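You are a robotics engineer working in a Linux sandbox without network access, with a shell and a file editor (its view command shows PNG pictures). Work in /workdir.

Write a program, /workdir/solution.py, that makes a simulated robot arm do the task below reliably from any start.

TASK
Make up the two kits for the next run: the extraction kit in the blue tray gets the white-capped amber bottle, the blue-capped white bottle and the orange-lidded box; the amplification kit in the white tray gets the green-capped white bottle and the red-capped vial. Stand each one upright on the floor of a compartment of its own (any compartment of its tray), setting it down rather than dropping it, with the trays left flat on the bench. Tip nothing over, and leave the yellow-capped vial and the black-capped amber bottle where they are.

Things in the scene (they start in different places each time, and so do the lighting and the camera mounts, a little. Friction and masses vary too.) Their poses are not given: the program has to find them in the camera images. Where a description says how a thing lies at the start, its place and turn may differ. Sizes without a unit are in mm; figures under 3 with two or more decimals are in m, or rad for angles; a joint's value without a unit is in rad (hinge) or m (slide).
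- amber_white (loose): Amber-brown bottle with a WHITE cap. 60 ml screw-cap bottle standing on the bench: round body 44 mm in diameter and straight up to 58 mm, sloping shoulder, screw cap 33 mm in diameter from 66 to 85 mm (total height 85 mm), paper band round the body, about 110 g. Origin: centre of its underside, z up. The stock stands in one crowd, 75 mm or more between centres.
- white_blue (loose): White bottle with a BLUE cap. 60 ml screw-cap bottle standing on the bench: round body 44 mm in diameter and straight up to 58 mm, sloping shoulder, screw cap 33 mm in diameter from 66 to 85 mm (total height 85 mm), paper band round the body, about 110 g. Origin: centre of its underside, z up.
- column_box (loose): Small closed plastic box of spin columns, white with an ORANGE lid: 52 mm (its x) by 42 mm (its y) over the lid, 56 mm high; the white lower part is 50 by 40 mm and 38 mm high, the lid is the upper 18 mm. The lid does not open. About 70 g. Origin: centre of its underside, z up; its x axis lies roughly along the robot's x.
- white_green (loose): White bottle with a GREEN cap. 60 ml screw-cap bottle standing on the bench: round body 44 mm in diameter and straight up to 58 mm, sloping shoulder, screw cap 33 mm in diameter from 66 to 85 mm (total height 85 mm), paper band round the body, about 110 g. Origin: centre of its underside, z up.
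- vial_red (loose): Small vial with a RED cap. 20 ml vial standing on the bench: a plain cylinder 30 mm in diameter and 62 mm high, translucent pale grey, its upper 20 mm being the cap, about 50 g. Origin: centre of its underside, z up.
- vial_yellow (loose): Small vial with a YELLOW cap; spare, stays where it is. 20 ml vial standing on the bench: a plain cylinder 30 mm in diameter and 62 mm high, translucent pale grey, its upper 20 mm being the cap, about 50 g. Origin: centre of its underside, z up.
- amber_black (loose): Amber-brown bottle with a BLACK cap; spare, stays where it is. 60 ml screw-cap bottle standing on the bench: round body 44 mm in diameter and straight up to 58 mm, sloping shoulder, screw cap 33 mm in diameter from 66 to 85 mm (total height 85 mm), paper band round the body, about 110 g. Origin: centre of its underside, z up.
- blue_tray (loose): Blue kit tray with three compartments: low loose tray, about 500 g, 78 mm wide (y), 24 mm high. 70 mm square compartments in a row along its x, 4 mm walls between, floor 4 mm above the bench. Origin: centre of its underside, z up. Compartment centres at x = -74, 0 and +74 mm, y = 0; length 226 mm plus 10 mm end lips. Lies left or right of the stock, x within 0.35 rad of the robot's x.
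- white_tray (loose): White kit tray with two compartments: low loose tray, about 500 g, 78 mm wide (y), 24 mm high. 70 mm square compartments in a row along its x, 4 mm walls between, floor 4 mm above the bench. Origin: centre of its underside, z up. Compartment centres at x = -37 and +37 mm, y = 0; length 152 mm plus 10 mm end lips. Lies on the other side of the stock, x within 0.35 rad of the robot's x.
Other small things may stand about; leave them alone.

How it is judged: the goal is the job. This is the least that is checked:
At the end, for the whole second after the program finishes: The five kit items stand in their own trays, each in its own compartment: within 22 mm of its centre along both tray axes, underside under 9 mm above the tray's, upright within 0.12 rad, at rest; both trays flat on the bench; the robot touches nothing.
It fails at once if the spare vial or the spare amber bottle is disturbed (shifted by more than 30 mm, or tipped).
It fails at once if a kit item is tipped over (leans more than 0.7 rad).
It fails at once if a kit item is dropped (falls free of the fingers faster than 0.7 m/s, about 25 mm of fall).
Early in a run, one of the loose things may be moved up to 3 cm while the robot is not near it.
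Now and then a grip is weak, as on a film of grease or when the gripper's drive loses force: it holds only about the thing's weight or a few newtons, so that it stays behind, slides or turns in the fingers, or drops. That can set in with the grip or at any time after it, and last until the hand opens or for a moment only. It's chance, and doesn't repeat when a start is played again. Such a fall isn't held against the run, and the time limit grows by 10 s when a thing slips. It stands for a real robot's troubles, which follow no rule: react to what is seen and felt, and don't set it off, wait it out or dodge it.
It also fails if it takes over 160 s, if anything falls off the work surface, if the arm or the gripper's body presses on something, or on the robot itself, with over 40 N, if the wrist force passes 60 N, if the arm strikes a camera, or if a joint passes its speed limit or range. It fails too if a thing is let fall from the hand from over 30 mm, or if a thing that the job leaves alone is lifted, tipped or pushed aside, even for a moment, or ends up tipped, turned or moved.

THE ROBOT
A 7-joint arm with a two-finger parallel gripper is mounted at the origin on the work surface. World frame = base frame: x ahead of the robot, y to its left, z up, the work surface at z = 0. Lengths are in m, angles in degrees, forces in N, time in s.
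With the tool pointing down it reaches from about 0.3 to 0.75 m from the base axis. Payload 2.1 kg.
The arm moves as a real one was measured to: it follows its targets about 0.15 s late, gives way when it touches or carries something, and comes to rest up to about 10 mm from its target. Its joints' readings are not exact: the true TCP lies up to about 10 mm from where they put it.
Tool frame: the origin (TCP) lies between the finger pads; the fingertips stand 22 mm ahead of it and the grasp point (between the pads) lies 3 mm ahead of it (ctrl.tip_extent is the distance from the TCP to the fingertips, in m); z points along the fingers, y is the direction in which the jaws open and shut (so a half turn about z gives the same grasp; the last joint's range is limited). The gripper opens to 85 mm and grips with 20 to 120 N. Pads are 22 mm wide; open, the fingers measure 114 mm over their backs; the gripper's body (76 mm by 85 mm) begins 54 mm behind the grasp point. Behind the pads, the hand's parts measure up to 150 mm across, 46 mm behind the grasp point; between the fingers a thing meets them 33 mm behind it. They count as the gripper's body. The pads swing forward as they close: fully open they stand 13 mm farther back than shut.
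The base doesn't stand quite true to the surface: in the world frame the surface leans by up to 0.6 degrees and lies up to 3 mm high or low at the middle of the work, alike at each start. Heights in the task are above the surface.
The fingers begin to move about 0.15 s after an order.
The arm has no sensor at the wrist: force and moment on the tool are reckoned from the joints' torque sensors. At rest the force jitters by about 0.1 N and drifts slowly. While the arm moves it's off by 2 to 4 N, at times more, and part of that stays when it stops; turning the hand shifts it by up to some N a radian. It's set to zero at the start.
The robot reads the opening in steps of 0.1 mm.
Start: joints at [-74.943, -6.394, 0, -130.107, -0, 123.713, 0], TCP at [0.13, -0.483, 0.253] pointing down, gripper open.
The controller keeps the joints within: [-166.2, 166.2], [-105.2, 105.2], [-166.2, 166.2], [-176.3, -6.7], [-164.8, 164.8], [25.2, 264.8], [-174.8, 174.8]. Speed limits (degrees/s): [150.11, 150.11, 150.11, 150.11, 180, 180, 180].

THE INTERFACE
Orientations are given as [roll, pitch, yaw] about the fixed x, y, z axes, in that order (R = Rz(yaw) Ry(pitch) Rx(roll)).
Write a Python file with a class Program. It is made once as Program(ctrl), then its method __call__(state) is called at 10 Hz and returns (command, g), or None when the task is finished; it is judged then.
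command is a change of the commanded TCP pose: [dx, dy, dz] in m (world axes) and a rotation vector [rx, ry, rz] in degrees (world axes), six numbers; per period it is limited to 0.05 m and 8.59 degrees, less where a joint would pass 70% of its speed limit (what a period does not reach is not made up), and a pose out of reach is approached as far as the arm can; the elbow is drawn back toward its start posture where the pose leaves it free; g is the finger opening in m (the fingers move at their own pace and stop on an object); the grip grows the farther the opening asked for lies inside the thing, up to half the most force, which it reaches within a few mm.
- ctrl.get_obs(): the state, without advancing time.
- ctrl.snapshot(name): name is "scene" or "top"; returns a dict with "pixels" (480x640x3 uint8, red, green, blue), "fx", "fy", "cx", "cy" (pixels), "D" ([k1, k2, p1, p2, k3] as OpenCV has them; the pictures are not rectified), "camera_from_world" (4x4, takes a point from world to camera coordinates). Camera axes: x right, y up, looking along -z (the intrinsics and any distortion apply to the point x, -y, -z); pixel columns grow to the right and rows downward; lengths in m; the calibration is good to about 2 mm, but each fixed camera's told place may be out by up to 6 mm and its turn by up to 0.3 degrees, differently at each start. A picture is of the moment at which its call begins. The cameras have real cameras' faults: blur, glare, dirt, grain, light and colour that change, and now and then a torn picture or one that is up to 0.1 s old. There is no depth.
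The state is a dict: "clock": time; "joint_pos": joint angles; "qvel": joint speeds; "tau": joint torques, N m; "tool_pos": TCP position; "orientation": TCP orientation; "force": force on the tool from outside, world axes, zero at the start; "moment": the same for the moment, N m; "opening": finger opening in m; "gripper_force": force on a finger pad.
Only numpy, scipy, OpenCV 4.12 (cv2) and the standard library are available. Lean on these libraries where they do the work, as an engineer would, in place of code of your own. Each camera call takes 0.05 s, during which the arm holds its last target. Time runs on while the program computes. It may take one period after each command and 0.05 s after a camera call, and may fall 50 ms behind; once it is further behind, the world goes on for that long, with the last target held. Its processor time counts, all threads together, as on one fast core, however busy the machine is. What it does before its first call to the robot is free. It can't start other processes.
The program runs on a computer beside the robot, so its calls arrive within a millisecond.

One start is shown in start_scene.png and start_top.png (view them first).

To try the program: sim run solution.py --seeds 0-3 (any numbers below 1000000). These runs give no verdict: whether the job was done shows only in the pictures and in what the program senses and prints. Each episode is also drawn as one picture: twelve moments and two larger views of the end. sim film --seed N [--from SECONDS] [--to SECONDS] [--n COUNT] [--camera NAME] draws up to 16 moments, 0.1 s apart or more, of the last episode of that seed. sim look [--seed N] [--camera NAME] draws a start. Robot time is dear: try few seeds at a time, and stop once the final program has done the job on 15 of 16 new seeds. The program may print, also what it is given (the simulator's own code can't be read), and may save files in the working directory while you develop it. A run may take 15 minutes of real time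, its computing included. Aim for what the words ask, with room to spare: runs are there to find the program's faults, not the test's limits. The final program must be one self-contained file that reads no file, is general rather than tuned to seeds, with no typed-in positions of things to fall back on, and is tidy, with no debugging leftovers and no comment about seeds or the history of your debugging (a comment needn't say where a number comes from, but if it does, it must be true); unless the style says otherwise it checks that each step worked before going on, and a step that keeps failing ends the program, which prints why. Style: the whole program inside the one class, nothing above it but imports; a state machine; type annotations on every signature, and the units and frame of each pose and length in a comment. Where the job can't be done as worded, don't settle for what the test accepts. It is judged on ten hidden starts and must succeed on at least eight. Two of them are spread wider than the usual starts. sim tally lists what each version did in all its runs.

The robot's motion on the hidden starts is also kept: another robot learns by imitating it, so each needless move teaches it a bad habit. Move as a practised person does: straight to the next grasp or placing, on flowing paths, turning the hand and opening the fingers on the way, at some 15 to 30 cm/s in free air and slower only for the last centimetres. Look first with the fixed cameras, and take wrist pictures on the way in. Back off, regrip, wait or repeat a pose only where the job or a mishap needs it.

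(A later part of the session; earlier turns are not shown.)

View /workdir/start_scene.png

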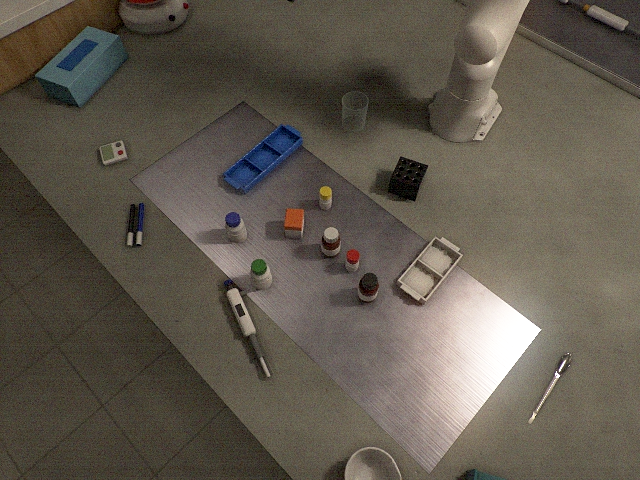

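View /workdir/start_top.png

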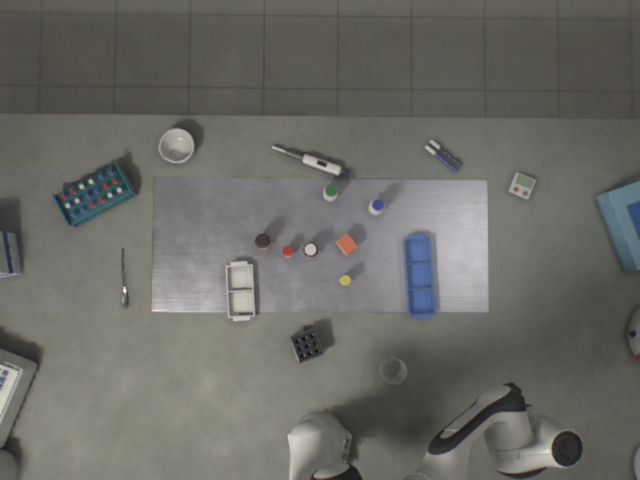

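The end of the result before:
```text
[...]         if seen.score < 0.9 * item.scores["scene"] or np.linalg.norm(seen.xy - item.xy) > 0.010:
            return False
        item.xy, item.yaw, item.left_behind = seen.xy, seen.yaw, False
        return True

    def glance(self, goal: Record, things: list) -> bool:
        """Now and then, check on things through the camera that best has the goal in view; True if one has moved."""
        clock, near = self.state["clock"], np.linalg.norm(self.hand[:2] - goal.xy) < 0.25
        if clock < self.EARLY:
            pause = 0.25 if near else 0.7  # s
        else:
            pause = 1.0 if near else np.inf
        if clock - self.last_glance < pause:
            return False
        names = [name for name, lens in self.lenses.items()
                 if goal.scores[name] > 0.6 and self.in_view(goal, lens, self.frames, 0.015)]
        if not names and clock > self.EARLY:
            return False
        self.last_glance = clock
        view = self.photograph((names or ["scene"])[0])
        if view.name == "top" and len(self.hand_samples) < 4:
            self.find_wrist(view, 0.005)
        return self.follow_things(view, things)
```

```bash
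cd /workdir && wc -l dev.py solution.py && sed -n 1,520p solution.py
```

```bash
cd /workdir && sed -n 520,1030p solution.py
```

```text
  1033 dev.py
  1011 solution.py
  2044 total
import itertools
from types import SimpleNamespace as Record
from typing import Any, Callable, Optional

import cv2
import numpy as np
from scipy import fft
from scipy.spatial.transform import Rotation


class Program:
    """Make up the two kits: a state machine that finds, picks and sets down the five items.

    Frames: "world" is the robot's base frame, with z = 0 on the bench. "map" is the world as the top
    camera sees it, a few mm aside. Things are found and paths planned in the map frame; the dark cap on
    the robot's wrist, seen by the same camera, ties the hand to it.
    A "pose" is [x, y, z (m), tilt about x, tilt about y, yaw (degrees)] of the TCP, pointing down.
    """

    # Arm: modified Denavit-Hartenberg rows (a in m, d in m, alpha in degrees), the last ending at the TCP.
    LINKS = ((0, 0.333, 0), (0, 0, -90), (0, 0.316, 90), (0.0825, 0, 90), (-0.0825, 0.384, -90),
             (0, 0, 90), (0.088, 0.2584, 90))
    # True joint angles less the readings, degrees, calibrated from pictures of the arm and touches on the bench.
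    JOINT_OFFSETS = np.array([-0.05, 0.39, 0.22, -0.19, 1.3, -0.15, 0.0])
    # The arm gives way to its own friction and inertia; this model of that is fitted to its recorded motion.
    JOINT_STIFFNESS = np.diag([98.0, 63, 94, 29, 31, 45, 10])          # N m/rad
    TOOL_STIFFNESS = np.diag([280.0, 280, 280, 0.5, 0.5, 0.5])         # N/m and N m/rad
    DRY_FRICTION = np.array([0.48, 1.2, 0.36, 0.39, 0.5, 1.1, 0.16])   # N m
    DAMPING = np.array([10.7, 7.4, 8.9, 6.4, 3.0, 4.9, 1.0])           # N m s/rad
    INERTIA = np.array([1.84, 1.1, 1.06, 0.47, 0.07, 0.15, 0.06])      # kg m^2
    LAG = 0.19            # s from issuing a moving target until the arm is read to be there
    PERIOD = 0.1          # s
    FLANGE = 0.151        # flange behind the TCP, m
    PAD_AHEAD = 0.003     # grasp point ahead of the TCP, m

    AREA = np.array([[0.30, -0.54], [0.82, 0.54]])  # corners of the searched bench, m, map frame
    CELL = 0.002          # pixel size of a plan view, m
    SEEN = 0.5            # least match score that counts as a sighting
    SURE = 0.65           # match score that ends a search
    # Rows turn red, green, blue into brightness and two colour differences.
    OPPONENT = np.array([[0.58, 0.58, 0.58], [0.71, -0.71, 0.0], [0.41, 0.41, -0.82]], np.float32)

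    FLOOR = 0.004         # tray floor above the bench, m
    TALLEST = 0.085       # of the things on the bench, m
    CLUTTER_X = 0.35      # m, world: nearer the base than this, things may stand that are not looked for
    CLUTTER_HEIGHT = 0.105  # allowed for those, m
    SIDE_ROOM = 0.020     # kept beside things in passing, m
    HEAD_ROOM = 0.016     # kept above things in passing, m
    TOP_SPEED = 0.31      # m/s
    ACCELERATION = 0.9    # m/s^2
    TURN_SPEED = 70.0     # degrees/s
    CREEP = 0.020         # m/s, for the last millimetres of setting down
    FIRM = 35.0           # N on a pad, below which a grip is weak
    EARLY = 15.0          # s during which things are watched most closely for being moved
    MAX_TRIES = 5         # per item

    def __init__(self, ctrl: Any) -> None:
        self.ctrl = ctrl
        self.things = self.catalogue()
        self.scene_samples: list = []   # where the scene camera sees things, less the map frame
        self.hand_samples: list = []    # where the map frame has the hand, less the world
        self.lenses: dict = {}          # place of each camera, m, world
        self.state: dict = {}
        self.frames: list = []          # of the links, m, world
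        self.hand = np.zeros(6)         # pose reached, map frame
        self.target = np.zeros(6)       # pose wanted now, map frame
        self.motion = np.zeros((2, 6))  # the target's velocity and acceleration, per s and per s^2
        self.misreading = np.zeros(6)   # pose in the map frame less the pose the robot reports
        self.drift = np.zeros(6)        # pose reached less pose aimed at, beyond what the friction model explains
        self.commanded = np.zeros(6)    # pose last commanded, in the robot's own reckoning
        self.aims: list = []            # recent (clock in s, target less drift in the map frame)
        self.feel: list = []            # recent (hand height in m, force in N, moment in N m), world axes
        self.free = np.ones(3)          # 1 for each world axis along which nothing holds the hand
        self.opening = 0.085            # finger opening asked for, m
        self.path: Optional[Record] = None
        self.item: Optional[Record] = None   # the item being dealt with
        self.grasp: Optional[Record] = None  # how it is, or will be, held
        self.spot: Optional[Record] = None   # where it is being taken
        self.last_glance = 0.0          # s
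        self.enter(self.survey)

    def __call__(self, state: dict) -> Optional[tuple]:
        """Run the current phase; a phase returns True to hand over at once to the one it has entered."""
        self.sense(state)
        while self.phase is not None and self.phase():
            pass
        return None if self.phase is None else (self.command(), self.opening)

    def enter(self, phase: Optional[Callable[[], bool]]) -> bool:
        """Switch to a phase (None ends the program)."""
        self.phase, self.ticks = phase, 0
        return True

    def say(self, text: str) -> None:
        print(f"[{self.state['clock']:5.1f} s] {text}")

    def give_up(self, reason: str) -> bool:
        self.say(f"stopped: {reason}")
        return self.enter(None)

    # ------------------------------------------------------------------ phases

    def survey(self) -> bool:
        """Find everything with the fixed cameras before moving."""
        views = [self.photograph("top", 3), self.photograph("scene", 3)]
        self.lenses = {view.name: view.lens for view in views}
        least = self.SEEN if self.ticks < 2 else 0.38  # one camera may be blinded by glare
        missing = [t.name for t in self.things.values() if t.xy is None and not self.locate(t, views, least)]
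        self.ticks += 1
        if missing:
            return self.give_up(f"cannot find {', '.join(missing)}") if self.ticks >= 5 else False
        self.find_wrist(views[0], 0.003)
        return self.enter(self.choose)

    def choose(self) -> bool:
        """Set out for the next item, or withdraw if none is left."""
        todo = [thing for thing in self.things.values() if thing.tray and thing.slot is None]
        if not todo:
            aside = 0.10 if self.target[1] > 0 else 0.04  # m, out of the scene camera's way
            self.plan(np.r_[self.target[0], self.target[1] - aside, 0.19, 0, 0, self.target[5]], self.opening)
            return self.enter(self.withdraw)
        self.item = self.next_item(todo)
        self.grasp = self.best_grasp(self.item)
        self.plan(self.grasp_pose(), self.grasp.opening)
        return self.attempt(self.reach)

    def attempt(self, phase: Callable[[], bool]) -> bool:
        """Enter a phase as one more try with the item, unless it has had too many."""
        self.item.tries += 1
        if self.item.tries > self.MAX_TRIES:
            return self.give_up(f"{self.item.name} is not seen in its compartment after {self.MAX_TRIES} tries")
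        return self.enter(phase)

    def regrip(self) -> bool:
        """Take a fresh grip on the item, which stands between the fingers."""
        self.opening = self.grasp.opening
        self.plan_straight(self.grasp_pose())
        return self.attempt(self.reach)

    def reach(self) -> bool:
        """Go to the item, setting the fingers on the way and watching for things that have been moved."""
        path, moved = self.path, False
        self.free[:] = 1
        if path.time > min(path.cross_at + 0.2, path.fall_at):
            self.opening = self.grasp.opening
        if path.time < path.cross_at + path.cross:
            moved = self.glance(self.item, self.others(None))
        elif self.ticks == 0:
            self.ticks = 1
            moved = self.check_hand(0.002, self.others(None))
        if moved:
            self.review_grasp()
        if path.time > path.fall_at + 0.4 and self.push()[0][2] > 10:
            return self.lose_item(f"the fingers met something over {self.item.name}")
        goal = self.grasp_pose()
        arrived = self.advance(goal)
        ready = (np.linalg.norm(self.hand[:2] - goal[:2]) < 0.004 and self.hand[2] - goal[2] < 0.010
                 and self.state["opening"] > self.grasp.width + 0.006)
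        if arrived and ready:
            return self.enter(self.close)
        if path.time > path.end + 3.0:
            return self.lose_item(f"the hand does not get to {self.item.name}")
        return False

    def close(self) -> bool:
        """Close the fingers, and check that they hold something of the item's width, firmly."""
        item, grasp, state = self.item, self.grasp, self.state
        self.opening, self.free[:] = 0.0, 0
        self.ticks += 1
        if self.ticks == 2:
            self.check_hand(0.0012, self.others(item))
        steady = self.ticks > 3 and abs(state["opening"] - grasp.gap) < 0.0005
        fits = -0.006 < state["opening"] - grasp.width < 0.004
        grasp.gap = state["opening"]
        if fits and state["gripper_force"] > self.FIRM + 15:
            grasp.height, grasp.sag, grasp.weak = self.hand[2] - self.base(item), 0.0, False
            grasp.ahead = (item.xy - self.hand[:2]) @ self.turn(self.hand[5])[:, 0]
            self.spot = self.best_spot()
            self.plan(self.place_pose(), grasp.gap, item)
            return self.enter(self.carry)
        if not steady and self.ticks < 20:
            return False
        if not fits:
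            return self.lose_item(f"the fingers closed to {1000 * grasp.gap:.0f} mm, not on {item.name}")
        self.say(f"weak grip on {item.name}")
        return self.regrip()

    def carry(self) -> bool:
        """Take the item to its spot, feeling for a slip all the way."""
        path, grasp, state = self.path, self.grasp, self.state
        self.free[:] = path.time > 0.3
        shifted = abs(state["opening"] - grasp.gap) > 0.003
        if shifted or state["gripper_force"] < self.FIRM and not grasp.weak:
            self.say(f"the grip on {self.item.name} has slipped")
            grasp.weak, grasp.sag = True, max(grasp.sag, 0.008)
            if shifted or self.at_origin():
                return self.enter(self.steady)
        if path.cross_at < path.time < path.cross_at + path.cross:
            if self.glance(self.things[self.item.tray], self.others(self.item)) and self.path_blocked():
                self.plan(self.place_pose(), grasp.gap, self.item)
        if self.path.time > path.cross_at + path.cross and self.push()[0][2] > 8:
            return self.touched()
        if self.advance(self.place_pose()):
            self.enter(self.set_down)
        return False

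    def steady(self) -> bool:
        """After a slip, halt until the fingers are still; then put down what they hold, or look for it."""
        grasp, gap = self.grasp, self.state["opening"]
        self.ticks += 1
        if self.ticks == 1:
            self.target = (self.target + self.hand * (1, 1, 1, 0, 0, 1)) / 2
        if gap < 0.022:
            return self.lose_item(f"{self.item.name} has left the fingers")
        still, grasp.gap = abs(gap - grasp.gap) < 0.001, gap
        if not (still and self.ticks > 1) and self.ticks < 10:
            return False
        if gap < grasp.width - 0.005:
            grasp.sag = self.item.height - grasp.height + self.ctrl.tip_extent
        if self.at_origin():
            self.spot = Record(slot=None, turn=grasp.turn, nudge=np.zeros(2), bumps=[])
            self.plan_straight(self.place_pose())
        elif np.linalg.norm(self.hand[:2] - self.place_pose()[:2]) < 0.008:
            grasp.sag = min(grasp.sag, max(self.above_floor(), 0.0))
            self.plan_straight(self.place_pose())
        else:
            self.plan(self.place_pose(), grasp.width, self.item)
        return self.enter(self.carry)

    def set_down(self) -> bool:
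        """Creep down until the item stands: the hand stalls and the force rises."""
        self.free[2] = 0
        self.ticks += 1
        if self.state["opening"] < 0.022:
            return self.lose_item(f"{self.item.name} has left the fingers")
        push = self.push()[0][2]
        lowest = -0.001 if self.spot.slot is None else -0.005  # m; a weak grip may slide without any push
        behind = self.hand[2] - self.target[2] - self.LAG * self.CREEP
        stalled = self.ticks > 2 and self.feel[-2][0] - self.feel[-1][0] < 0.0005 and behind > 0.001
        if push > 5 or stalled and (push > 2 or behind > 0.004) or self.above_floor() < lowest or self.ticks > 40:
            return self.touched()
        self.target[2] -= self.PERIOD * self.CREEP
        self.motion[0, 2] = -self.CREEP
        return False

    def touched(self) -> bool:
        """Let go of the item that has met something, unless that may be a wall: then edge away and try again."""
        spot, height = self.spot, self.above_floor()
        force, moment = self.push()
        self.target[2] = self.hand[2] - 0.0005
        if spot.slot is None or height < self.grasp.sag + 0.008 or len(spot.bumps) == 2:
            return self.enter(self.release)
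        self.say(f"{self.item.name} met something {1000 * height:.0f} mm above the floor")
        lever = self.grasp.height + self.FLANGE  # m from the item's underside up to where moments are reckoned
        contact = np.array([-moment[1], moment[0]]) - lever * force[:2]
        spot.nudge = spot.nudge * 0.5 - 0.006 * contact / (np.linalg.norm(contact) + 1e-9)
        spot.bumps.append(height)
        goal = self.place_pose()
        goal[2] = self.hand[2] + 0.006
        self.plan_straight(goal)
        return self.enter(self.edge_away)

    def edge_away(self) -> bool:
        """Lift the item off what it met and shift it sideways."""
        self.free[:] = 1
        if self.advance() and self.path.time > self.path.end + 0.2:
            self.feel = self.feel[-1:]
            return self.enter(self.set_down)
        return False

    def release(self) -> bool:
        """Open the fingers clear of the item."""
        item, grasp = self.item, self.grasp
        self.opening, self.free[:] = min(grasp.width + 0.020, 0.085), 0
        self.ticks += 1
        if self.ticks == 1:
            self.check_hand(0.0012, self.others(item))
        if self.state["opening"] < grasp.width + 0.004:
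            return self.give_up("the fingers do not open") if self.ticks > 30 else False
        item.xy = self.hand[:2] + grasp.ahead * self.turn(self.hand[5])[:, 0]
        item.yaw = self.hand[5] - grasp.turn if item.spin else 0.0
        item.slot, item.checked = self.spot.slot, False
        return self.regrip() if item.slot is None else self.enter(self.choose)

    def lose_item(self, why: str) -> bool:
        """The item is not where it was thought to be: head for a place from which both cameras can see it."""
        self.say(why)
        self.opening = self.grasp.opening
        self.target = self.hand * (1, 1, 1, 0, 0, 1)
        self.item.left_behind = self.phase == self.steady and self.at_origin()
        if not self.at_origin():
            self.item.xy = self.hand[:2].copy()
        self.plan_lookout()
        return self.enter(self.look_for)

    def plan_lookout(self) -> None:
        """Plan a move up and to the side away from the scene camera, past the item's likely place."""
        radius = np.clip(np.linalg.norm(self.item.xy) - 0.10, 0.38, 0.55)  # m from the base axis
        bearing = np.degrees(np.arctan2(self.item.xy[1], self.item.xy[0])) - 26
        self.plan(np.r_[radius * self.turn(bearing)[:, 0], 0.22, 0, 0, self.target[5]], self.opening)

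    def look_for(self) -> bool:
        """Find the item again, standing upright, and go on with the round."""
        item = self.item
        self.free[:] = 1
        if not self.advance():
            if item.left_behind and self.path.time > self.path.rise and self.glance_at_origin():
                return self.enter(self.choose)
            return False
        self.ticks += 1
        views = [self.photograph("top"), self.photograph("scene")]
        sightings = self.search(item, views, self.SEEN)
        if sightings is not None and self.stands(*sightings):
            item.xy, item.yaw, item.left_behind = sightings[0].xy, sightings[0].yaw, False
            self.follow_things(views[0], self.others(item))
            self.note_compartment(item)
            return self.enter(self.choose)
        return self.give_up(f"{item.name} is not seen standing anywhere; it may have fallen over") if self.ticks >= 4 else False

    def withdraw(self) -> bool:
        """Lift the hand away and check that every item has been seen standing in its compartment."""
        self.free[:] = 1
        if not self.advance():
            return False
        self.ticks += 1
        self.follow_things(self.photograph("scene" if self.ticks % 2 else "top"), self.others(None))
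        items = [thing for thing in self.things.values() if thing.tray]
        if any(item.slot is None for item in items):
            return self.enter(self.choose)
        if all(item.checked for item in items):
            self.say("both kits are made up")
            return self.enter(None)
        if self.ticks < 3:
            return False
        self.item = next(item for item in items if not item.checked)
        self.plan_lookout()
        return self.attempt(self.look_for)

    # ------------------------------------------------------------------ choosing grasps and spots

    def next_item(self, todo: list) -> Record:
        """The first item of the round that is shortest, crosses over few items and starts with room to grasp."""
        trays = [self.things[item.tray].xy for item in todo]
        ways = [np.linspace(item.xy, tray, 20) for item, tray in zip(todo, trays)]
        blocks = [[other is not item and self.distance(other, way).min() < 0.045 for other in todo]
                  for item, way in zip(todo, ways)]
        awkward = [0.15 * self.best_grasp(item).cost for item in todo]

        def cost(order: tuple) -> float:
            starts = [self.hand[:2]] + [trays[k] for k in order]
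            return awkward[order[0]] + sum(
                np.linalg.norm(todo[k].xy - starts[n]) + 0.12 * any(blocks[k][j] for j in order[n:])
                for n, k in enumerate(order))

        return todo[min(itertools.permutations(range(len(todo))), key=cost)[0]]

    def yaw_costs(self, place: np.ndarray, yaws: np.ndarray, opening: float, item: Record) -> np.ndarray:
        """Costs of crowding and turning for the open hand at place (m, map frame) with each of yaws (degrees)."""
        gaps, heights = self.clearances(np.tile(place[:2], (len(yaws), 1)), yaws, opening, self.others(item))
        room = np.where(heights + 0.006 > place[2], gaps, 1.0).min(1)
        crowding = (np.maximum(0.024 - room, 0) / 0.012) ** 2
        return crowding + np.abs(yaws - self.target[5]) / 180 + 0.6 * (yaws / 90) ** 2 + 100 * (np.abs(yaws) > 120)

    def best_grasp(self, item: Record) -> Record:
        """The roomiest way to take hold of the item.

        turn: the hand's yaw less the item's, degrees. width of the item between the jaws, opening to come in
        with, gap last read between the pads, height of the TCP above the item's underside, sag that a slip may
        have added to that, and ahead, the item's centre along the tool's x: all m.
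        """
        turns = np.arange(-180.0, 181.0, 90.0) if item.spin else np.arange(-120.0, 121.0, 5.0)
        height = item.grip_z + self.PAD_AHEAD
        place, options = np.r_[item.xy, self.base(item) + height], []
        for side, width in enumerate(item.size[::-1]):
            fitting = turns[side::len(item.size)]
            for spare, penalty in ((0.028, 0.0), (0.018, 0.4)):
                costs = self.yaw_costs(place, item.yaw + fitting, width + spare, item) + penalty + 0.2 * side
                options.append((costs.min(), fitting[costs.argmin()], width, width + spare))
        cost, turn, width, opening = min(options)
        return Record(cost=cost, turn=turn, width=width, opening=opening, gap=opening, height=height,
                      sag=0.0, ahead=0.0, weak=False)

    def review_grasp(self) -> None:
        """After something has been moved, change the grasp if another has become clearly better."""
        pose, other = self.grasp_pose(), self.best_grasp(self.item)
        if other.cost < self.yaw_costs(pose[:3], pose[5:], self.grasp.opening, self.item)[0] - 0.3:
            self.grasp = other

    def best_spot(self) -> Record:
        """The free compartment, and the hand's turn from the tray (degrees), that make the easiest way.

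        nudge (m, map frame) shifts the item off walls; bumps are the heights (m) at which it met something.
        """
        item, tray = self.item, self.things[self.item.tray]
        taken = {thing.slot for thing in self.things.values() if thing.tray == item.tray}
        if item.spin:
            yaws = tray.yaw + np.arange(-180.0, 181.0, 90.0)
        else:
            yaws = self.target[5] + np.arange(-180.0, 181.0, 5.0)
        options = []
        for slot in set(range(len(tray.slots))) - taken:
            place = np.r_[self.slot_xy(tray, slot), self.FLOOR + self.grasp.height]
            costs = self.yaw_costs(place, yaws, self.grasp.width + 0.020, item)
            way = np.linspace(self.target, np.r_[place, 0, 0, yaws[costs.argmin()]], 40)
            effort = 3 * np.linalg.norm(place[:2] - item.xy) + 6 * self.heights_needed(way, self.grasp.gap, item).max()
            options.append((costs.min() + effort, slot, way[-1, 5] - tray.yaw))
        _, slot, turn = min(options)
        return Record(slot=slot, turn=turn, nudge=np.zeros(2), bumps=[])

    def grasp_pose(self) -> np.ndarray:
        """The pose (map frame) at which to close on the item."""
        item = self.item
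        return np.r_[item.xy, self.base(item) + item.grip_z + self.PAD_AHEAD, 0, 0, item.yaw + self.grasp.turn]

    def place_pose(self) -> np.ndarray:
        """The pose (map frame) that holds the item just above its compartment's floor, or above where it stood."""
        item, tray, spot = self.item, self.things[self.item.tray], self.spot
        if spot.slot is None:
            xy, z, yaw = item.xy, self.base(item), item.yaw + spot.turn
        else:
            xy, z, yaw = self.slot_xy(tray, spot.slot), self.FLOOR + self.grasp.sag, tray.yaw + spot.turn
        xy = xy + spot.nudge - self.grasp.ahead * self.turn(yaw)[:, 0]
        return np.r_[xy, z + self.grasp.height + 0.002, 0, 0, yaw]

    def at_origin(self) -> bool:
        """Whether the hand is still over the place where the item stood."""
        return bool(np.linalg.norm(self.hand[:2] - self.item.xy) < 0.025)

    def above_floor(self) -> float:
        """Height (m) of the held item above what it is to stand on, if it has not slid in the fingers."""
        return self.hand[2] - self.grasp.height - (self.base(self.item) if self.spot.slot is None else self.FLOOR)

    # ------------------------------------------------------------------ moving

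    def link_frames(self, joints: np.ndarray) -> list:
        """The true 4x4 frame (m, world) of each link for joint readings in degrees; the last is the TCP's."""
        frames, frame = [], np.eye(4)
        for (a, d, alpha), angle in zip(self.LINKS, joints + self.JOINT_OFFSETS):
            twist, swing = np.eye(4), np.eye(4)
            twist[1:3, 1:3], twist[0, 3] = self.turn(alpha), a
            swing[:2, :2], swing[2, 3] = self.turn(angle), d
            frame = frame @ twist @ swing
            frames.append(frame)
        return frames

    @staticmethod
    def attitude(pose: np.ndarray) -> Rotation:
        """The tool's orientation in the world for a pose."""
        return Rotation.from_euler("zxy", pose[[5, 3, 4]], degrees=True) * Rotation.from_euler("x", 180, degrees=True)

    @staticmethod
    def pose_of(position: np.ndarray, matrix: np.ndarray) -> np.ndarray:
        """The pose for a TCP position (m) and the tool's rotation matrix, in their frame."""
        yaw, tilt_x, tilt_y = Rotation.from_matrix(matrix * (1, -1, -1)).as_euler("zxy", degrees=True)
        return np.r_[position, tilt_x, tilt_y, yaw]

    def sense(self, state: dict) -> None:
        """Work out the hand's pose in the map frame, and how far it strays from where it was aimed."""
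        self.state, self.frames = state, self.link_frames(state["joint_pos"])
        self.hand = self.pose_of(self.frames[6][:3, 3], self.frames[6][:3, :3])
        self.hand[:2] += self.blend(self.hand_samples, self.hand[:2])
        reported = self.pose_of(state["tool_pos"], Rotation.from_euler("xyz", state["orientation"], True).as_matrix())
        if not self.aims:
            self.target, self.commanded, self.misreading = self.hand.copy(), reported, self.hand - reported
            self.aims = [(state["clock"] - self.PERIOD, self.hand.copy())]
        self.misreading += 0.6 * (self.hand - reported - self.misreading)
        clocks, aims = zip(*self.aims)
        due = np.array([np.interp(state["clock"] - self.LAG, clocks, axis) for axis in np.transpose(aims)])
        gains = np.r_[self.free * (0.14, 0.14, 0.08), 0.1 * self.free[:2], 0.0]
        self.drift += gains * (self.hand - due - self.drift)
        self.motion = np.zeros((2, 6))
        self.feel = self.feel[-4:] + [(self.hand[2], state["force"], state["moment"])]

    def push(self) -> tuple:
        """The force (N) and moment (N m), world axes, that have come on since the least upward force of late."""
        _, force, moment = self.feel[int(np.argmin([felt[1][2] for felt in self.feel]))]
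        return self.state["force"] - force, self.state["moment"] - moment

    def lead(self) -> np.ndarray:
        """By how much (a change of pose) to lead the arm so that it keeps up with the target's motion."""
        tcp = self.frames[6][:3, 3]
        jacobian = np.array([np.r_[np.cross(f[:3, 2], tcp - f[:3, 3]), f[:3, 2]] for f in self.frames]).T
        to_radians = np.r_[1, 1, 1, np.radians([1, 1, 1])]
        speeds, accelerations = self.motion * to_radians @ np.linalg.pinv(jacobian).T
        torques = self.DRY_FRICTION * np.tanh(speeds / 0.02) + self.DAMPING * speeds + self.INERTIA * accelerations
        stiffness = self.JOINT_STIFFNESS + jacobian.T @ self.TOOL_STIFFNESS @ jacobian
        return jacobian @ np.linalg.solve(stiffness, torques) / to_radians

    def command(self) -> np.ndarray:
        """The step (m and degrees, world axes) from the last commanded pose to the one that yields the target."""
        clock = self.ctrl.get_obs()["clock"]
        self.aims = self.aims[-7:] + [(clock, self.target - self.drift)]
        step = self.target - self.drift - self.misreading + self.lead() - self.commanded
        step /= max(1.0, np.linalg.norm(step[:3]) / 0.049, np.linalg.norm(step[3:]) / 8.4)
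        turn = self.attitude(self.commanded + step) * self.attitude(self.commanded).inv()
        self.commanded = self.commanded + step
        return np.r_[step[:3], turn.as_rotvec(degrees=True)]

    def clearances(self, xy: np.ndarray, yaws: np.ndarray, opening: float, things: list,
                   held: Optional[Record] = None) -> tuple:
        """Set the hand, as upright cylinders, at places xy (m, map frame) and yaws (degrees) among things.

        Returns the sideways gaps [place, pair] between each part and each thing or the cluttered strip, and
        for each such pair the TCP height above which the part passes over (all m).
        """
        # Each part: offset along the jaws, radius, underside above the TCP; m, tool frame.
        parts = [(0.0, 0.045, 0.048)]
        for side in (-1, 1):
            parts += [(side * (opening / 2 + 0.004), 0.013, -self.ctrl.tip_extent),
                      (side * (opening / 2 + 0.016), 0.018, 0.008), (side * 0.057, 0.020, 0.028)]
        if held is not None:
            parts.append((0.0, np.linalg.norm(held.size) / 2, -self.grasp.height - self.grasp.sag))
        offsets, radii, undersides = np.transpose(parts)
        jaws = np.c_[-np.sin(np.radians(yaws)), np.cos(np.radians(yaws))]
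        centres = xy[:, None] + offsets[:, None] * jaws[:, None]
        gaps = np.hstack([self.distance(thing, centres) - radii for thing in things])
        heights = np.concatenate([self.base(thing) + thing.height - undersides for thing in things])
        by_tray = np.any([self.distance(t, xy) < 0.02 for t in self.things.values() if t.slots], axis=0)
        to_clutter = np.where(by_tray[:, None], 1.0, centres[..., 0] - radii - self.CLUTTER_X)
        return np.hstack([gaps, to_clutter]), np.r_[heights, self.CLUTTER_HEIGHT - undersides]
```

```text
        return np.hstack([gaps, to_clutter]), np.r_[heights, self.CLUTTER_HEIGHT - undersides]

    def heights_needed(self, poses: np.ndarray, opening: float, held: Optional[Record]) -> np.ndarray:
        """Least TCP height (m) at each of poses (map frame).

        The fingers also keep above the place the held item came from, in case it has stayed behind.
        """
        gaps, heights = self.clearances(poses[:, :2], poses[:, 5], opening, self.others(held), held)
        needed = np.where(gaps < self.SIDE_ROOM, heights, 0.0).max(1)
        if held is None:
            return needed.clip(min=self.TALLEST + self.ctrl.tip_extent) + self.HEAD_ROOM
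        needed = needed.clip(min=self.grasp.height + self.grasp.sag + 0.010) + self.HEAD_ROOM
        over_origin = self.distance(held, poses[:, :2]) < 0.04
        return np.maximum(needed, over_origin * (self.base(held) + held.height + self.ctrl.tip_extent + 0.004))

    def duration(self, length: float) -> float:
        """Time (s) for a smooth stroke of the given length (m)."""
        return max(1.5 * length / self.TOP_SPEED, np.sqrt(6 * length / self.ACCELERATION), 0.1)

    @staticmethod
    def ease(share: np.ndarray) -> np.ndarray:
        """The share of a smooth stroke's length covered after a share of its time."""
        share = np.clip(share, 0, 1)
        return share * share * (3 - 2 * share)

    @staticmethod
    def ease_out(share: np.ndarray) -> np.ndarray:
        """The same for a descent, which slows early and ends gently."""
        share = np.clip(share, 0, 1)
        return 1 - (1 - share) ** 3 * (1 + 3 * share)

    def plan(self, goal: np.ndarray, opening: float, held: Optional[Record] = None) -> None:
        """Plan one flowing path to the pose goal (map frame): rise, cross and descend, overlapped where clear.

        opening (m) is that of the fingers on the way.
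        """
        start = self.target
        length = np.linalg.norm(goal[:2] - start[:2])
        cross = max(self.duration(length), 1.5 * abs(goal[5] - start[5]) / self.TURN_SPEED)
        times = np.linspace(0, cross, 60)
        shares = self.ease(times / cross)
        needed = self.heights_needed(start + shares[:, None] * (goal - start), opening, held)
        cruise = max(needed.max() + 0.006, goal[2])
        rise, fall = self.duration(abs(cruise - start[2])), 1.45 * self.duration(cruise - goal[2])
        sweep = length + 0.001 * abs(goal[5] - start[5])  # m that the fingers travel sideways
        grid = np.linspace(0, 1, 50)
        when_up = rise * np.interp((needed - start[2]) / max(cruise - start[2], 1e-6), self.ease(grid), grid)
        when_down = fall * np.interp((cruise - needed) / max(cruise - goal[2], 1e-6), self.ease_out(grid), grid)
        cross_at = np.max((when_up - times)[shares * sweep > 0.003], initial=0.0)
        fall_at = cross_at + np.max((times - when_down)[(1 - shares) * sweep > 0.002], initial=0.0)
        if start[2] > cruise:
            rise = max(rise, cross)
        else:
            fall_at = max(fall_at, rise)
        self.set_path(goal, cruise=cruise, rise=rise, cross_at=cross_at, cross=cross, fall_at=fall_at, fall=fall)

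    def plan_straight(self, goal: np.ndarray) -> None:
        """Plan a short move to the pose goal (map frame), its sideways part done before it descends far."""
        time = max(self.duration(np.linalg.norm(goal[:3] - self.target[:3])), 0.3)
        self.set_path(goal, cruise=max(self.target[2], goal[2]), rise=time / 2, cross_at=0.0, cross=0.3,
                      fall_at=0.0, fall=1.45 * time)

    def set_path(self, goal: np.ndarray, **strokes: float) -> None:
        """Start a path from the target to the pose goal (map frame).

        cruise: its height, m. rise, cross, fall: how long its strokes last; cross_at, fall_at: when they begin, s.
        """
        path = self.path = Record(start=self.target.copy(), goal=goal.copy(), time=0.0,
                                  shift=np.zeros(6), pace=np.zeros(6), **strokes)
        path.end = max(path.rise, path.cross_at + path.cross, path.fall_at + 0.85 * path.fall)

    def pose_at(self, time: float) -> np.ndarray:
        """The pose (map frame) at a time (s) along the path."""
        path = self.path
        pose = path.start + self.ease((time - path.cross_at) / path.cross) * (path.goal - path.start)
        pose[2] = (path.start[2] + (path.cruise - path.start[2]) * self.ease(time / path.rise)
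                   + (path.goal[2] - path.cruise) * self.ease_out((time - path.fall_at) / path.fall))
        return pose + path.shift

    def path_blocked(self) -> bool:
        """Whether the rest of the crossing has lost its room, with the item held."""
        times = np.linspace(self.path.time, self.path.cross_at + self.path.cross - 0.2, 30)
        poses = np.array([self.pose_at(time) for time in times])
        return bool((self.heights_needed(poses, self.grasp.gap, self.item) - 0.008 > poses[:, 2]).any())

    def advance(self, goal: Optional[np.ndarray] = None) -> bool:
        """Move the target along the path; True at its end.

        The path bends toward a goal pose (map frame) that has changed, and descends only once it has.
        """
        path = self.path
        time = path.time + self.PERIOD
        if goal is not None:
            path.pace = 0.25 * path.pace + 0.3 * (goal - path.goal - path.shift)
            path.pace /= max(1.0, abs(path.pace[5]) / 6)
            path.shift += path.pace
            left = np.abs(goal - path.goal - path.shift)
            if left[:2].max() > 0.003 or left[5] > 3:
                time = min(time, path.cross_at + path.cross - 0.15)
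        path.time = time
        before, self.target, after = (self.pose_at(time + step) for step in (-self.PERIOD, 0.0, self.PERIOD))
        self.motion = np.array([((after - before) / 2 + path.pace) / self.PERIOD,
                                (after - 2 * self.target + before) / self.PERIOD ** 2])
        return time >= path.end

    # ------------------------------------------------------------------ the things

    @staticmethod
    def outline(size: tuple) -> np.ndarray:
        """Corners (m, thing's frame) of a circle (diameter,) or a rectangle (length, width)."""
        if len(size) == 2:
            return np.array([[1, 1], [-1, 1], [-1, -1], [1, -1]]) * np.array(size) / 2
        angles = np.linspace(0, 2 * np.pi, 24, endpoint=False)
        return np.c_[np.cos(angles), np.sin(angles)] * size[0] / 2

    @staticmethod
    def describe(size: tuple, parts: list, weights: tuple, **more: Any) -> Record:
        """A thing to be found in pictures.

        size: footprint, m. parts: prisms (outline, bottom, top in m, thing's frame; colour), lowest first.
        weights: how far brightness and the two colour differences tell the thing from the bench.
        spin: how far it may be turned, degrees. slots: x of its compartments, m, thing's frame.
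        tray: where it belongs. grip_z: grasp point above its underside, m.
        xy (m) and yaw (degrees) are its pose in the map frame; slot is the compartment it stands in.
        """
        fields = dict(name="", spin=0, slots=(), ridges=False, tray=None, grip_z=0.0) | more
        return Record(size=size, parts=parts, height=parts[-1][2], weights=np.float32(weights),
                      xy=None, yaw=0.0, slot=None, checked=False, left_behind=False, tries=0, scores={}, **fields)

    def catalogue(self) -> dict:
        """All things by name, in the order in which they are searched for; lengths in m, thing's frame."""
        amber, paper, blue, white = (0.3, 0.1, 0.07), (0.65, 0.65, 0.65), (0.12, 0.33, 0.75), (0.9, 0.9, 0.9)
        by_colour, by_both = (0, 1, 1), (0.6, 1, 1)

        def bottle(cap: tuple, is_amber: bool, tray: Optional[str]) -> Record:
            body = self.outline((0.044,))
            glass = [(body, 0, 0.010, amber), (body, 0.010, 0.040, paper), (body, 0.040, 0.060, amber)]
            parts = (glass if is_amber else []) + [(self.outline((0.033,)), 0.066, 0.085, cap)]
            return self.describe((0.044,), parts, by_both if is_amber else by_colour, tray=tray, grip_z=0.059)

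        def vial(cap: tuple, tray: Optional[str]) -> Record:
            parts = [(self.outline((0.030,)), 0.042, 0.062, cap)]
            return self.describe((0.030,), parts, by_colour, tray=tray, grip_z=0.051)

        lid = [(self.outline((0.052, 0.042)), 0.038, 0.056, (0.9, 0.42, 0.15))]
        tub = [(self.outline((0.246, 0.054)), 0.020, 0.024, blue), (self.outline((0.226, 0.078)), 0, 0.024, blue)]
        rim = [(self.outline((0.152, 0.004)) + (0, y), 0.024, 0.024, white) for y in (-0.037, 0.037)]
        rim += [(self.outline((0.004, 0.078)) + (x, 0), 0.024, 0.024, white) for x in (-0.074, 0, 0.074)]
        rim += [(self.outline((0.010, 0.050)) + (x, 0), 0.024, 0.024, white) for x in (-0.081, 0.081)]
        things = {
            "blue_tray": self.describe((0.246, 0.078), tub, by_colour, spin=36, slots=(-0.074, 0.0, 0.074)),
            "column_box": self.describe((0.052, 0.042), lid, by_colour, spin=90, tray="blue_tray", grip_z=0.051),
            "white_green": bottle((0.15, 0.5, 0.2), False, "white_tray"),
            "white_blue": bottle((0.15, 0.17, 0.65), False, "blue_tray"),
            "vial_red": vial((0.8, 0.15, 0.17), "white_tray"),
            "vial_yellow": vial((0.85, 0.75, 0.2), None),
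            "amber_white": bottle(white, True, "blue_tray"),
            "amber_black": bottle((0.15, 0.15, 0.15), True, None),
            "white_tray": self.describe((0.172, 0.078), rim, (1, 0, 0), spin=36, slots=(-0.037, 0.037), ridges=True),
        }
        for name, thing in things.items():
            thing.name = name
        return things

    @staticmethod
    def turn(yaw: float) -> np.ndarray:
        """The 2x2 rotation by yaw, in degrees."""
        cos, sin = np.cos(np.radians(yaw)), np.sin(np.radians(yaw))
        return np.array([[cos, -sin], [sin, cos]])

    def distance(self, thing: Record, xy: np.ndarray) -> np.ndarray:
        """How far (m) points xy (m, map frame) lie outside the thing's footprint."""
        local = (xy - thing.xy) @ self.turn(thing.yaw)
        if len(thing.size) == 1:
            return np.linalg.norm(local, axis=-1) - thing.size[0] / 2
        return np.linalg.norm(np.maximum(np.abs(local) - np.array(thing.size) / 2, 0), axis=-1)

    def slot_xy(self, tray: Record, slot: int) -> np.ndarray:
        """Centre of a compartment, m, map frame."""
        return tray.xy + self.turn(tray.yaw)[:, 0] * tray.slots[slot]

    def base(self, thing: Record) -> float:
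        """Height (m) of the thing's underside: the floor's if it stands in a tray."""
        if thing.xy is None or thing.slots:
            return 0.0
        trays = [tray for tray in self.others(thing) if tray.slots]
        return self.FLOOR * any(self.distance(tray, thing.xy) <= 0 for tray in trays)

    def contents(self, tray: Record) -> list:
        """The items that have been put in the tray."""
        return [thing for thing in self.things.values() if thing.tray == tray.name and thing.slot is not None]

    def note_compartment(self, item: Record) -> None:
        """For an item just seen, note in which compartment of its tray it stands, if in any."""
        if item.tray:
            tray = self.things[item.tray]
            offsets = [(item.xy - self.slot_xy(tray, k)) @ self.turn(tray.yaw) for k in range(len(tray.slots))]
            item.slot = next((k for k, offset in enumerate(offsets) if np.abs(offset).max() < 0.020), None)
            item.checked = item.slot is not None

    def others(self, thing: Optional[Record]) -> list:
        """The things with a known place, except the one given."""
        return [other for other in self.things.values() if other is not thing and other.xy is not None]

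    # ------------------------------------------------------------------ seeing

    def photograph(self, name: str, count: int = 1) -> Record:
        """The median of count pictures, with OpenCV's camera model and the lens's place (m, world)."""
        frames = self.link_frames(self.ctrl.get_obs()["joint_pos"])
        shots = [self.ctrl.snapshot(name) for _ in range(count)]
        shot = shots[0]
        pixels = shot["pixels"] if count == 1 else np.median([s["pixels"] for s in shots], axis=0)
        pose = np.diag([1.0, -1.0, -1.0]) @ np.asarray(shot["camera_from_world"])[:3]
        return Record(name=name, frames=frames, pose=pose, lens=-pose[:, :3].T @ pose[:, 3],
                      image=cv2.transform(pixels.astype(np.float32), self.OPPONENT / 255),
                      K=np.array([[shot["fx"], 0, shot["cx"]], [0, shot["fy"], shot["cy"]], [0, 0, 1]]),
                      D=np.asarray(shot["D"], float))

    def plan_view(self, view: Record, corner: np.ndarray, shape: np.ndarray, z: float) -> np.ndarray:
        """The picture laid on the level plane z from corner on (m, world); columns run along x."""
        plane = np.array([[self.CELL, 0, corner[0]], [0, self.CELL, corner[1]], [0, 0, z], [0, 0, 1]])
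        maps = cv2.initUndistortRectifyMap(view.K, view.D, np.linalg.inv(view.pose @ plane), np.eye(3),
                                           (int(shape[0]), int(shape[1])), cv2.CV_32FC1)
        return cv2.remap(view.image, *maps, cv2.INTER_LINEAR, borderMode=cv2.BORDER_REPLICATE)

    @staticmethod
    def onto_plane(lens: np.ndarray, points: np.ndarray, z: float) -> np.ndarray:
        """Where the rays from the lens through points cross the level plane z (all m, world)."""
        rays = points - lens
        return lens[:2] + rays[:, :2] * ((z - lens[2]) / rays[:, 2:])

    @staticmethod
    def features(thing: Record, image: np.ndarray) -> np.ndarray:
        """Layers that mark the thing out: its weighted channels, or thin bright lines for a white rim."""
        if not thing.ridges:
            return np.array([image[..., k] * weight for k, weight in enumerate(thing.weights) if weight])
        smooth = cv2.GaussianBlur(image[..., 0], (0, 0), 0.7)
        detail = smooth - cv2.GaussianBlur(smooth, (0, 0), 2.0)
        level = np.sqrt(cv2.blur(detail * detail, (11, 11)) + 0.008 ** 2)
        return (0.2 * detail / level)[None]

    def template(self, thing: Record, lens: np.ndarray, xy: np.ndarray, yaw: float, half: np.ndarray) -> tuple:
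        """Draw the thing at xy (m, world), yaw (degrees) as a plan view at its top shows it; half in pixels.

        Returns the drawing's layers, with zero mean and unit spread and times the mask, and the mask.
        """
        fine = 3
        shape = (2 * half + 1) * fine
        canvas = cv2.merge([np.full((shape[1], shape[0]), value, np.uint8) for value in (128, 128, 128, 0)])
        hidden = np.zeros(canvas.shape[:2], np.uint8)

        def ring(outline: np.ndarray, z: float) -> np.ndarray:
            points = np.c_[xy + outline @ self.turn(yaw).T, np.full(len(outline), z)]
            cells = (self.onto_plane(lens, points, thing.height) - xy) / self.CELL + half
            return np.int32(np.round((cells * fine + fine // 2) * 16))

        for outline, bottom, top, colour in thing.parts:
            paint, face = 255 * np.array(colour), ring(outline, top)
            sides = cv2.convexHull(np.vstack([ring(outline, bottom), face]))
            cv2.fillConvexPoly(canvas, sides, (*(0.75 * paint), 255), shift=4)
            cv2.fillConvexPoly(canvas, face, (*paint, 255), shift=4)
        for item in self.contents(thing):
            outline = self.outline((np.linalg.norm(item.size) + 0.006,)) + (item.xy - thing.xy) @ self.turn(thing.yaw)
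            rings = np.vstack([ring(outline, self.FLOOR), ring(outline, self.FLOOR + item.height)])
            cv2.fillConvexPoly(hidden, cv2.convexHull(rings), 1, shift=4)
        canvas = cv2.resize(canvas, None, fx=1 / fine, fy=1 / fine, interpolation=cv2.INTER_AREA)
        canvas = canvas.astype(np.float32) / 255
        mask = cv2.dilate(canvas[..., 3], cv2.getStructuringElement(cv2.MORPH_ELLIPSE, (7, 7)))
        mask *= 1 - hidden[fine // 2::fine, fine // 2::fine]
        mask /= mask.sum()
        drawing = cv2.GaussianBlur(cv2.transform(canvas[..., :3], self.OPPONENT), (0, 0), 0.7)
        drawing = self.features(thing, drawing)
        drawing -= (drawing * mask).sum((1, 2), keepdims=True)
        return drawing * mask / np.sqrt((drawing * drawing * mask).sum()), mask

    def match(self, thing: Record, view: Record, centre: np.ndarray, reach: np.ndarray, yaws: np.ndarray) -> tuple:
        """Correlate the thing with the view within reach of centre (m, world) at each of yaws (degrees).

        Returns normalised scores[yaw, y, x], at most 1, and the place (m, world) of the first cell.
        """
        slant = np.abs(centre - view.lens[:2]) / view.lens[2] * (thing.height - min(p[1] for p in thing.parts))
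        extent = np.max([np.abs(self.outline(thing.size) @ self.turn(yaw).T).max(0) for yaw in yaws], axis=0)
        half = np.ceil((extent + slant + 0.010) / self.CELL).astype(int)
        cells = np.ceil(reach / self.CELL).astype(int)
        base = self.base(thing)
        lens = view.lens - (0, 0, base)
        image = self.plan_view(view, centre - (cells + half) * self.CELL, 2 * (cells + half) + 1, base + thing.height)
        layers = self.features(thing, image)
        shape = [fft.next_fast_len(n, real=True) for n in layers.shape[1:]]
        spectra, power = fft.rfft2(layers, shape), fft.rfft2((layers * layers).sum(0), shape)
        valid = np.s_[..., :2 * cells[1] + 1, :2 * cells[0] + 1]
        scores = []
        for yaw in yaws:
            drawing, mask = (fft.rfft2(a, shape).conj() for a in self.template(thing, lens, centre, yaw, half))
            likeness = fft.irfft2((spectra * drawing).sum(0), shape)[valid]
            spread = fft.irfft2(power * mask, shape)[valid] - (fft.irfft2(spectra * mask, shape)[valid] ** 2).sum(0)
            scores.append(likeness / np.sqrt(np.abs(spread) + 0.035 ** 2))
        return np.array(scores), centre - cells * self.CELL

    def sight(self, thing: Record, view: Record, xy: np.ndarray, reach: float, yaws: np.ndarray) -> Record:
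        """The best match within reach (m) of xy: its place (m, map frame), yaw (degrees) and score."""
        shift = self.blend(self.scene_samples, xy) if view.name == "scene" else np.zeros(2)
        scores, corner = self.match(thing, view, xy + shift, np.full(2, reach), yaws)
        peak = np.array(np.unravel_index(scores.argmax(), scores.shape))
        exact = peak.astype(float)
        for axis, step in enumerate(np.eye(3, dtype=int)):
            if 0 < peak[axis] < scores.shape[axis] - 1:
                before, at, after = (scores[tuple(peak + k * step)] for k in (-1, 0, 1))
                exact[axis] += 0.5 * (after - before) / (2 * at - before - after + 1e-9)
        return Record(xy=corner + exact[:0:-1] * self.CELL - shift, score=float(scores.max()),
                      yaw=float(np.interp(exact[0], np.arange(len(yaws)), yaws)))

    @staticmethod
    def yaws_about(thing: Record, yaw: float, steps: int) -> np.ndarray:
        """Yaws (degrees) to try on either side of yaw; a round thing needs only one."""
        if not thing.spin:
            return np.zeros(1)
        return yaw + np.arange(-steps, steps + 1) * (2.0 if thing.slots else 6.0)

    @staticmethod
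    def blend(samples: list, xy: np.ndarray) -> np.ndarray:
        """A slowly varying offset at xy, regressed from samples (place, offset, noise); all m, map frame."""
        if not samples:
            return np.zeros(2)
        places, offsets, noise = (np.array(column) for column in zip(*samples))
        places = np.vstack([places, xy])
        distance = np.linalg.norm(places[:, None] - places, axis=-1)
        prior = 0.008 ** 2 + 0.003 ** 2 * np.exp(-0.5 * (distance / 0.4) ** 2)
        return prior[-1, :-1] @ np.linalg.solve(prior[:-1, :-1] + np.diag(noise ** 2), offsets)

    def candidates(self, thing: Record, view: Record) -> list:
        """The likeliest places (m, world) and yaws (degrees) on the bench, clear of the things found."""
        area, blue_tray = self.AREA.copy(), self.things["blue_tray"]
        if thing.ridges and blue_tray.xy is not None:
            area[int(blue_tray.xy[1] > 0), 1] = 0.0
        yaws = np.zeros(1)
        if thing.slots:
            yaws = np.arange(-thing.spin, thing.spin + 1, 3.0 if thing.ridges else 9.0)
        scores, corner = self.match(thing, view, area.mean(0), np.ptp(area, axis=0) / 2, yaws)
        best, found = scores.max(0), []
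        others = [other for other in self.others(thing) if not (other.slots and thing.tries)]
        for _ in range(15):
            cell = cv2.minMaxLoc(best)[3]
            xy = corner + np.array(cell) * self.CELL
            cv2.circle(best, cell, 20, -1.0, -1)
            if all(self.distance(other, xy) > 0.012 for other in others):
                found.append((xy, yaws[scores[:, cell[1], cell[0]].argmax()]))
        return found[:3]

    def search(self, thing: Record, views: list, least: float) -> Optional[list]:
        """Find the thing anywhere on the bench: one sighting per view, or None if their mean score is below least."""
        slack = 0.008 if len(self.scene_samples) > 2 else 0.022
        best, best_score = None, least
        for xy, yaw in (candidate for view in views for candidate in self.candidates(thing, view)):
            yaws = self.yaws_about(thing, yaw, 2) if thing.slots or not thing.spin else np.arange(-90.0, 90.0, 15.0)
            sightings = [self.sight(thing, view, xy, slack, yaws) for view in views]
            score = np.mean([s.score for s in sightings])
            if score > best_score:
                best, best_score = sightings, score
            if best_score > self.SURE:
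                break
        if best is None:
            return None
        yaws = self.yaws_about(thing, max((s.score, s.yaw) for s in best)[1], 2)
        return [self.sight(thing, view, s.xy, 0.004, yaws) for view, s in zip(views, best)]

    def stands(self, top: Record, scene: Record) -> bool:
        """Whether two sightings meet at the item's full height, as they do only if it is upright."""
        return bool(min(top.score, scene.score) > self.SEEN and np.linalg.norm(top.xy - scene.xy) < 0.006)

    def locate(self, thing: Record, views: list, least: float) -> bool:
        """Search both views and set the thing's pose. Colour blobs also tie the scene camera to the map."""
        sightings = self.search(thing, views, least)
        if sightings is None:
            return False
        top, scene = sightings
        if not thing.weights[0] and min(top.score, scene.score) > self.SURE:
            seen_at = scene.xy + self.blend(self.scene_samples, scene.xy)
            self.scene_samples.append((top.xy, seen_at - top.xy, 0.001))
            scene.xy = seen_at - self.blend(self.scene_samples, top.xy)
        trust = np.maximum([top.score, scene.score], 0.05) ** 4
        thing.xy = np.average([top.xy, scene.xy], axis=0, weights=trust * (3, 1))
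        thing.yaw = float(np.average([top.yaw, scene.yaw], weights=trust))
        thing.scores = {"top": top.score, "scene": scene.score}
        return True

    def in_view(self, thing: Record, lens: np.ndarray, frames: list, margin: float) -> bool:
        """Whether sight lines from lens (m, world) to the thing miss the arm, a chain of balls, by margin (m)."""
        tcp, down = frames[6][:3, 3], frames[6][:3, 2]
        joints = [frames[1][:3, 3], frames[3][:3, 3], frames[4][:3, 3], tcp - 0.30 * down, tcp - 0.03 * down]
        balls = np.vstack([np.linspace(a, b, 8) for a, b in itertools.pairwise(joints)])
        radii = np.repeat([0.09, 0.11, 0.06, 0.065], 8)
        places = [thing.xy]
        if thing.slots:
            places = thing.xy + np.outer(np.linspace(-0.5, 0.5, 4) * thing.size[0], self.turn(thing.yaw)[:, 0])
        rays = np.c_[places, np.full(len(places), thing.height)] - lens
        rays /= np.linalg.norm(rays, axis=1, keepdims=True)
        return bool((np.linalg.norm(np.cross((balls - lens)[None], rays[:, None]), axis=-1) > radii + margin).all())

    def find_wrist(self, view: Record, noise: float) -> bool:
        """Measure where the view has the wrist's dark cap, against the joints; noise in m. True if seen."""
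        up, outward = -view.frames[6][:3, 2], view.frames[5][:3, 0]
        centre = view.frames[6][:3, 3] + 0.3315 * up  # m, world
        angles = np.linspace(0, 2 * np.pi, 24, endpoint=False)
        harmonics = np.cos(np.outer(angles, np.arange(4)))
        radius = harmonics @ (0.0339, 0.0004, 0.0005, 0.0006)  # of the cap's edge, m, about the last joint's axis
        rise = harmonics @ (0.0, -0.0083, -0.0009, -0.0010)     # m, along that axis
        edge = np.c_[radius * np.cos(angles), radius * np.sin(angles), rise] @ [outward, np.cross(up, outward), up]
        outline = self.onto_plane(view.lens, centre + edge, centre[2]) - centre[:2]
        cap = self.describe((0.080,), [(outline, centre[2], centre[2], (0.1, 0.1, 0.1))], (1, 0, 0))
        seen = self.sight(cap, view, centre[:2], 0.022, np.zeros(1))
        offset = seen.xy - centre[:2]
        surprise = np.linalg.norm(offset - self.blend(self.hand_samples, centre[:2]))
        if seen.score < 0.6 or surprise > (0.003 + noise if len(self.hand_samples) > 4 else 0.018):
            return False
        self.hand_samples.append((centre[:2], offset, noise))
        return True

    def check_hand(self, noise: float, things: list) -> bool:
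        """With the hand about still, measure its place (noise in m) and check on things; True if one has moved.

        The scene camera stands in when glare blinds the top one.
        """
        view = self.photograph("top")
        if not self.find_wrist(view, noise):
            view = self.photograph("scene")
            self.find_wrist(view, 0.004)
        return self.follow_things(view, things)

    def follow_things(self, view: Record, things: list) -> bool:
        """Check that the things in view are where they were; True if a second picture agrees that one is not."""
        again, any_moved = None, False
        for thing in things:
            if not self.in_view(thing, view.lens, view.frames, -0.05 if thing.tray and thing.slot is None else 0.0):
                continue
            usual = thing.scores[view.name]
            gain = 0.05 if thing.name == "blue_tray" else 0.1  # a long plain blob's score changes slowly
            unchecked = thing.slot is not None and not thing.checked
            here = self.sight(thing, view, thing.xy, 0.008 if unchecked else 0.002, np.array([thing.yaw]))
            if here.score > usual - gain / 2 and not unchecked:
                continue
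            seen = self.sight(thing, view, thing.xy, 0.042, np.array([thing.yaw]))
            if thing.spin and seen.score > here.score + gain / 2:
                seen = self.sight(thing, view, seen.xy, 0.006, self.yaws_about(thing, thing.yaw, 3))
            if seen.score < here.score + gain or np.linalg.norm(seen.xy - thing.xy) < 0.004:
                if unchecked and here.score > max(self.SEEN, 0.7 * usual):
                    thing.xy = here.xy
                    self.note_compartment(thing)
                continue
            least = max(0.4 if thing.slots else self.SEEN, (0.8 if thing.slot is None else 0.7) * usual)
            if seen.score < least:
                continue
            again = again or self.photograph(view.name)
            second = self.sight(thing, again, seen.xy, 0.006, self.yaws_about(thing, seen.yaw, 0))
            if second.score > least and np.linalg.norm(second.xy - seen.xy) < 0.002:
                self.say(f"{thing.name} is {1000 * np.linalg.norm(seen.xy - thing.xy):.0f} mm from where it was")
                for item in self.contents(thing):
                    item.xy, item.checked = item.xy + seen.xy - thing.xy, False
                thing.xy, thing.yaw, any_moved = seen.xy, seen.yaw, True
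                self.note_compartment(thing)
        return any_moved

    def glance_at_origin(self) -> bool:
        """Now and then, look whether the item has simply stayed behind; True if it is plainly there."""
        item = self.item
        if self.state["clock"] - self.last_glance < 0.2 or self.base(item):
            return False
        self.last_glance = self.state["clock"]
        seen = self.sight(item, self.photograph("scene"), item.xy, 0.012, self.yaws_about(item, item.yaw, 2))
        if seen.score < 0.9 * item.scores["scene"] or np.linalg.norm(seen.xy - item.xy) > 0.010:
            return False
        item.xy, item.yaw, item.left_behind = seen.xy, seen.yaw, False
        return True

    def glance(self, goal: Record, things: list) -> bool:
        """Now and then, check on things through the camera that best has the goal in view; True if one has moved."""
        clock, near = self.state["clock"], np.linalg.norm(self.hand[:2] - goal.xy) < 0.25
        if clock < self.EARLY:
            pause = 0.25 if near else 0.7  # s
        else:
            pause = 1.0 if near else np.inf
        if clock - self.last_glance < pause:
            return False
        names = [name for name, lens in self.lenses.items()
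                 if goal.scores[name] > 0.6 and self.in_view(goal, lens, self.frames, 0.015)]
        if not names and clock > self.EARLY:
            return False
        self.last_glance = clock
        view = self.photograph((names or ["scene"])[0])
        if view.name == "top" and len(self.hand_samples) < 4:
            self.find_wrist(view, 0.005)
        return self.follow_things(view, things)
```

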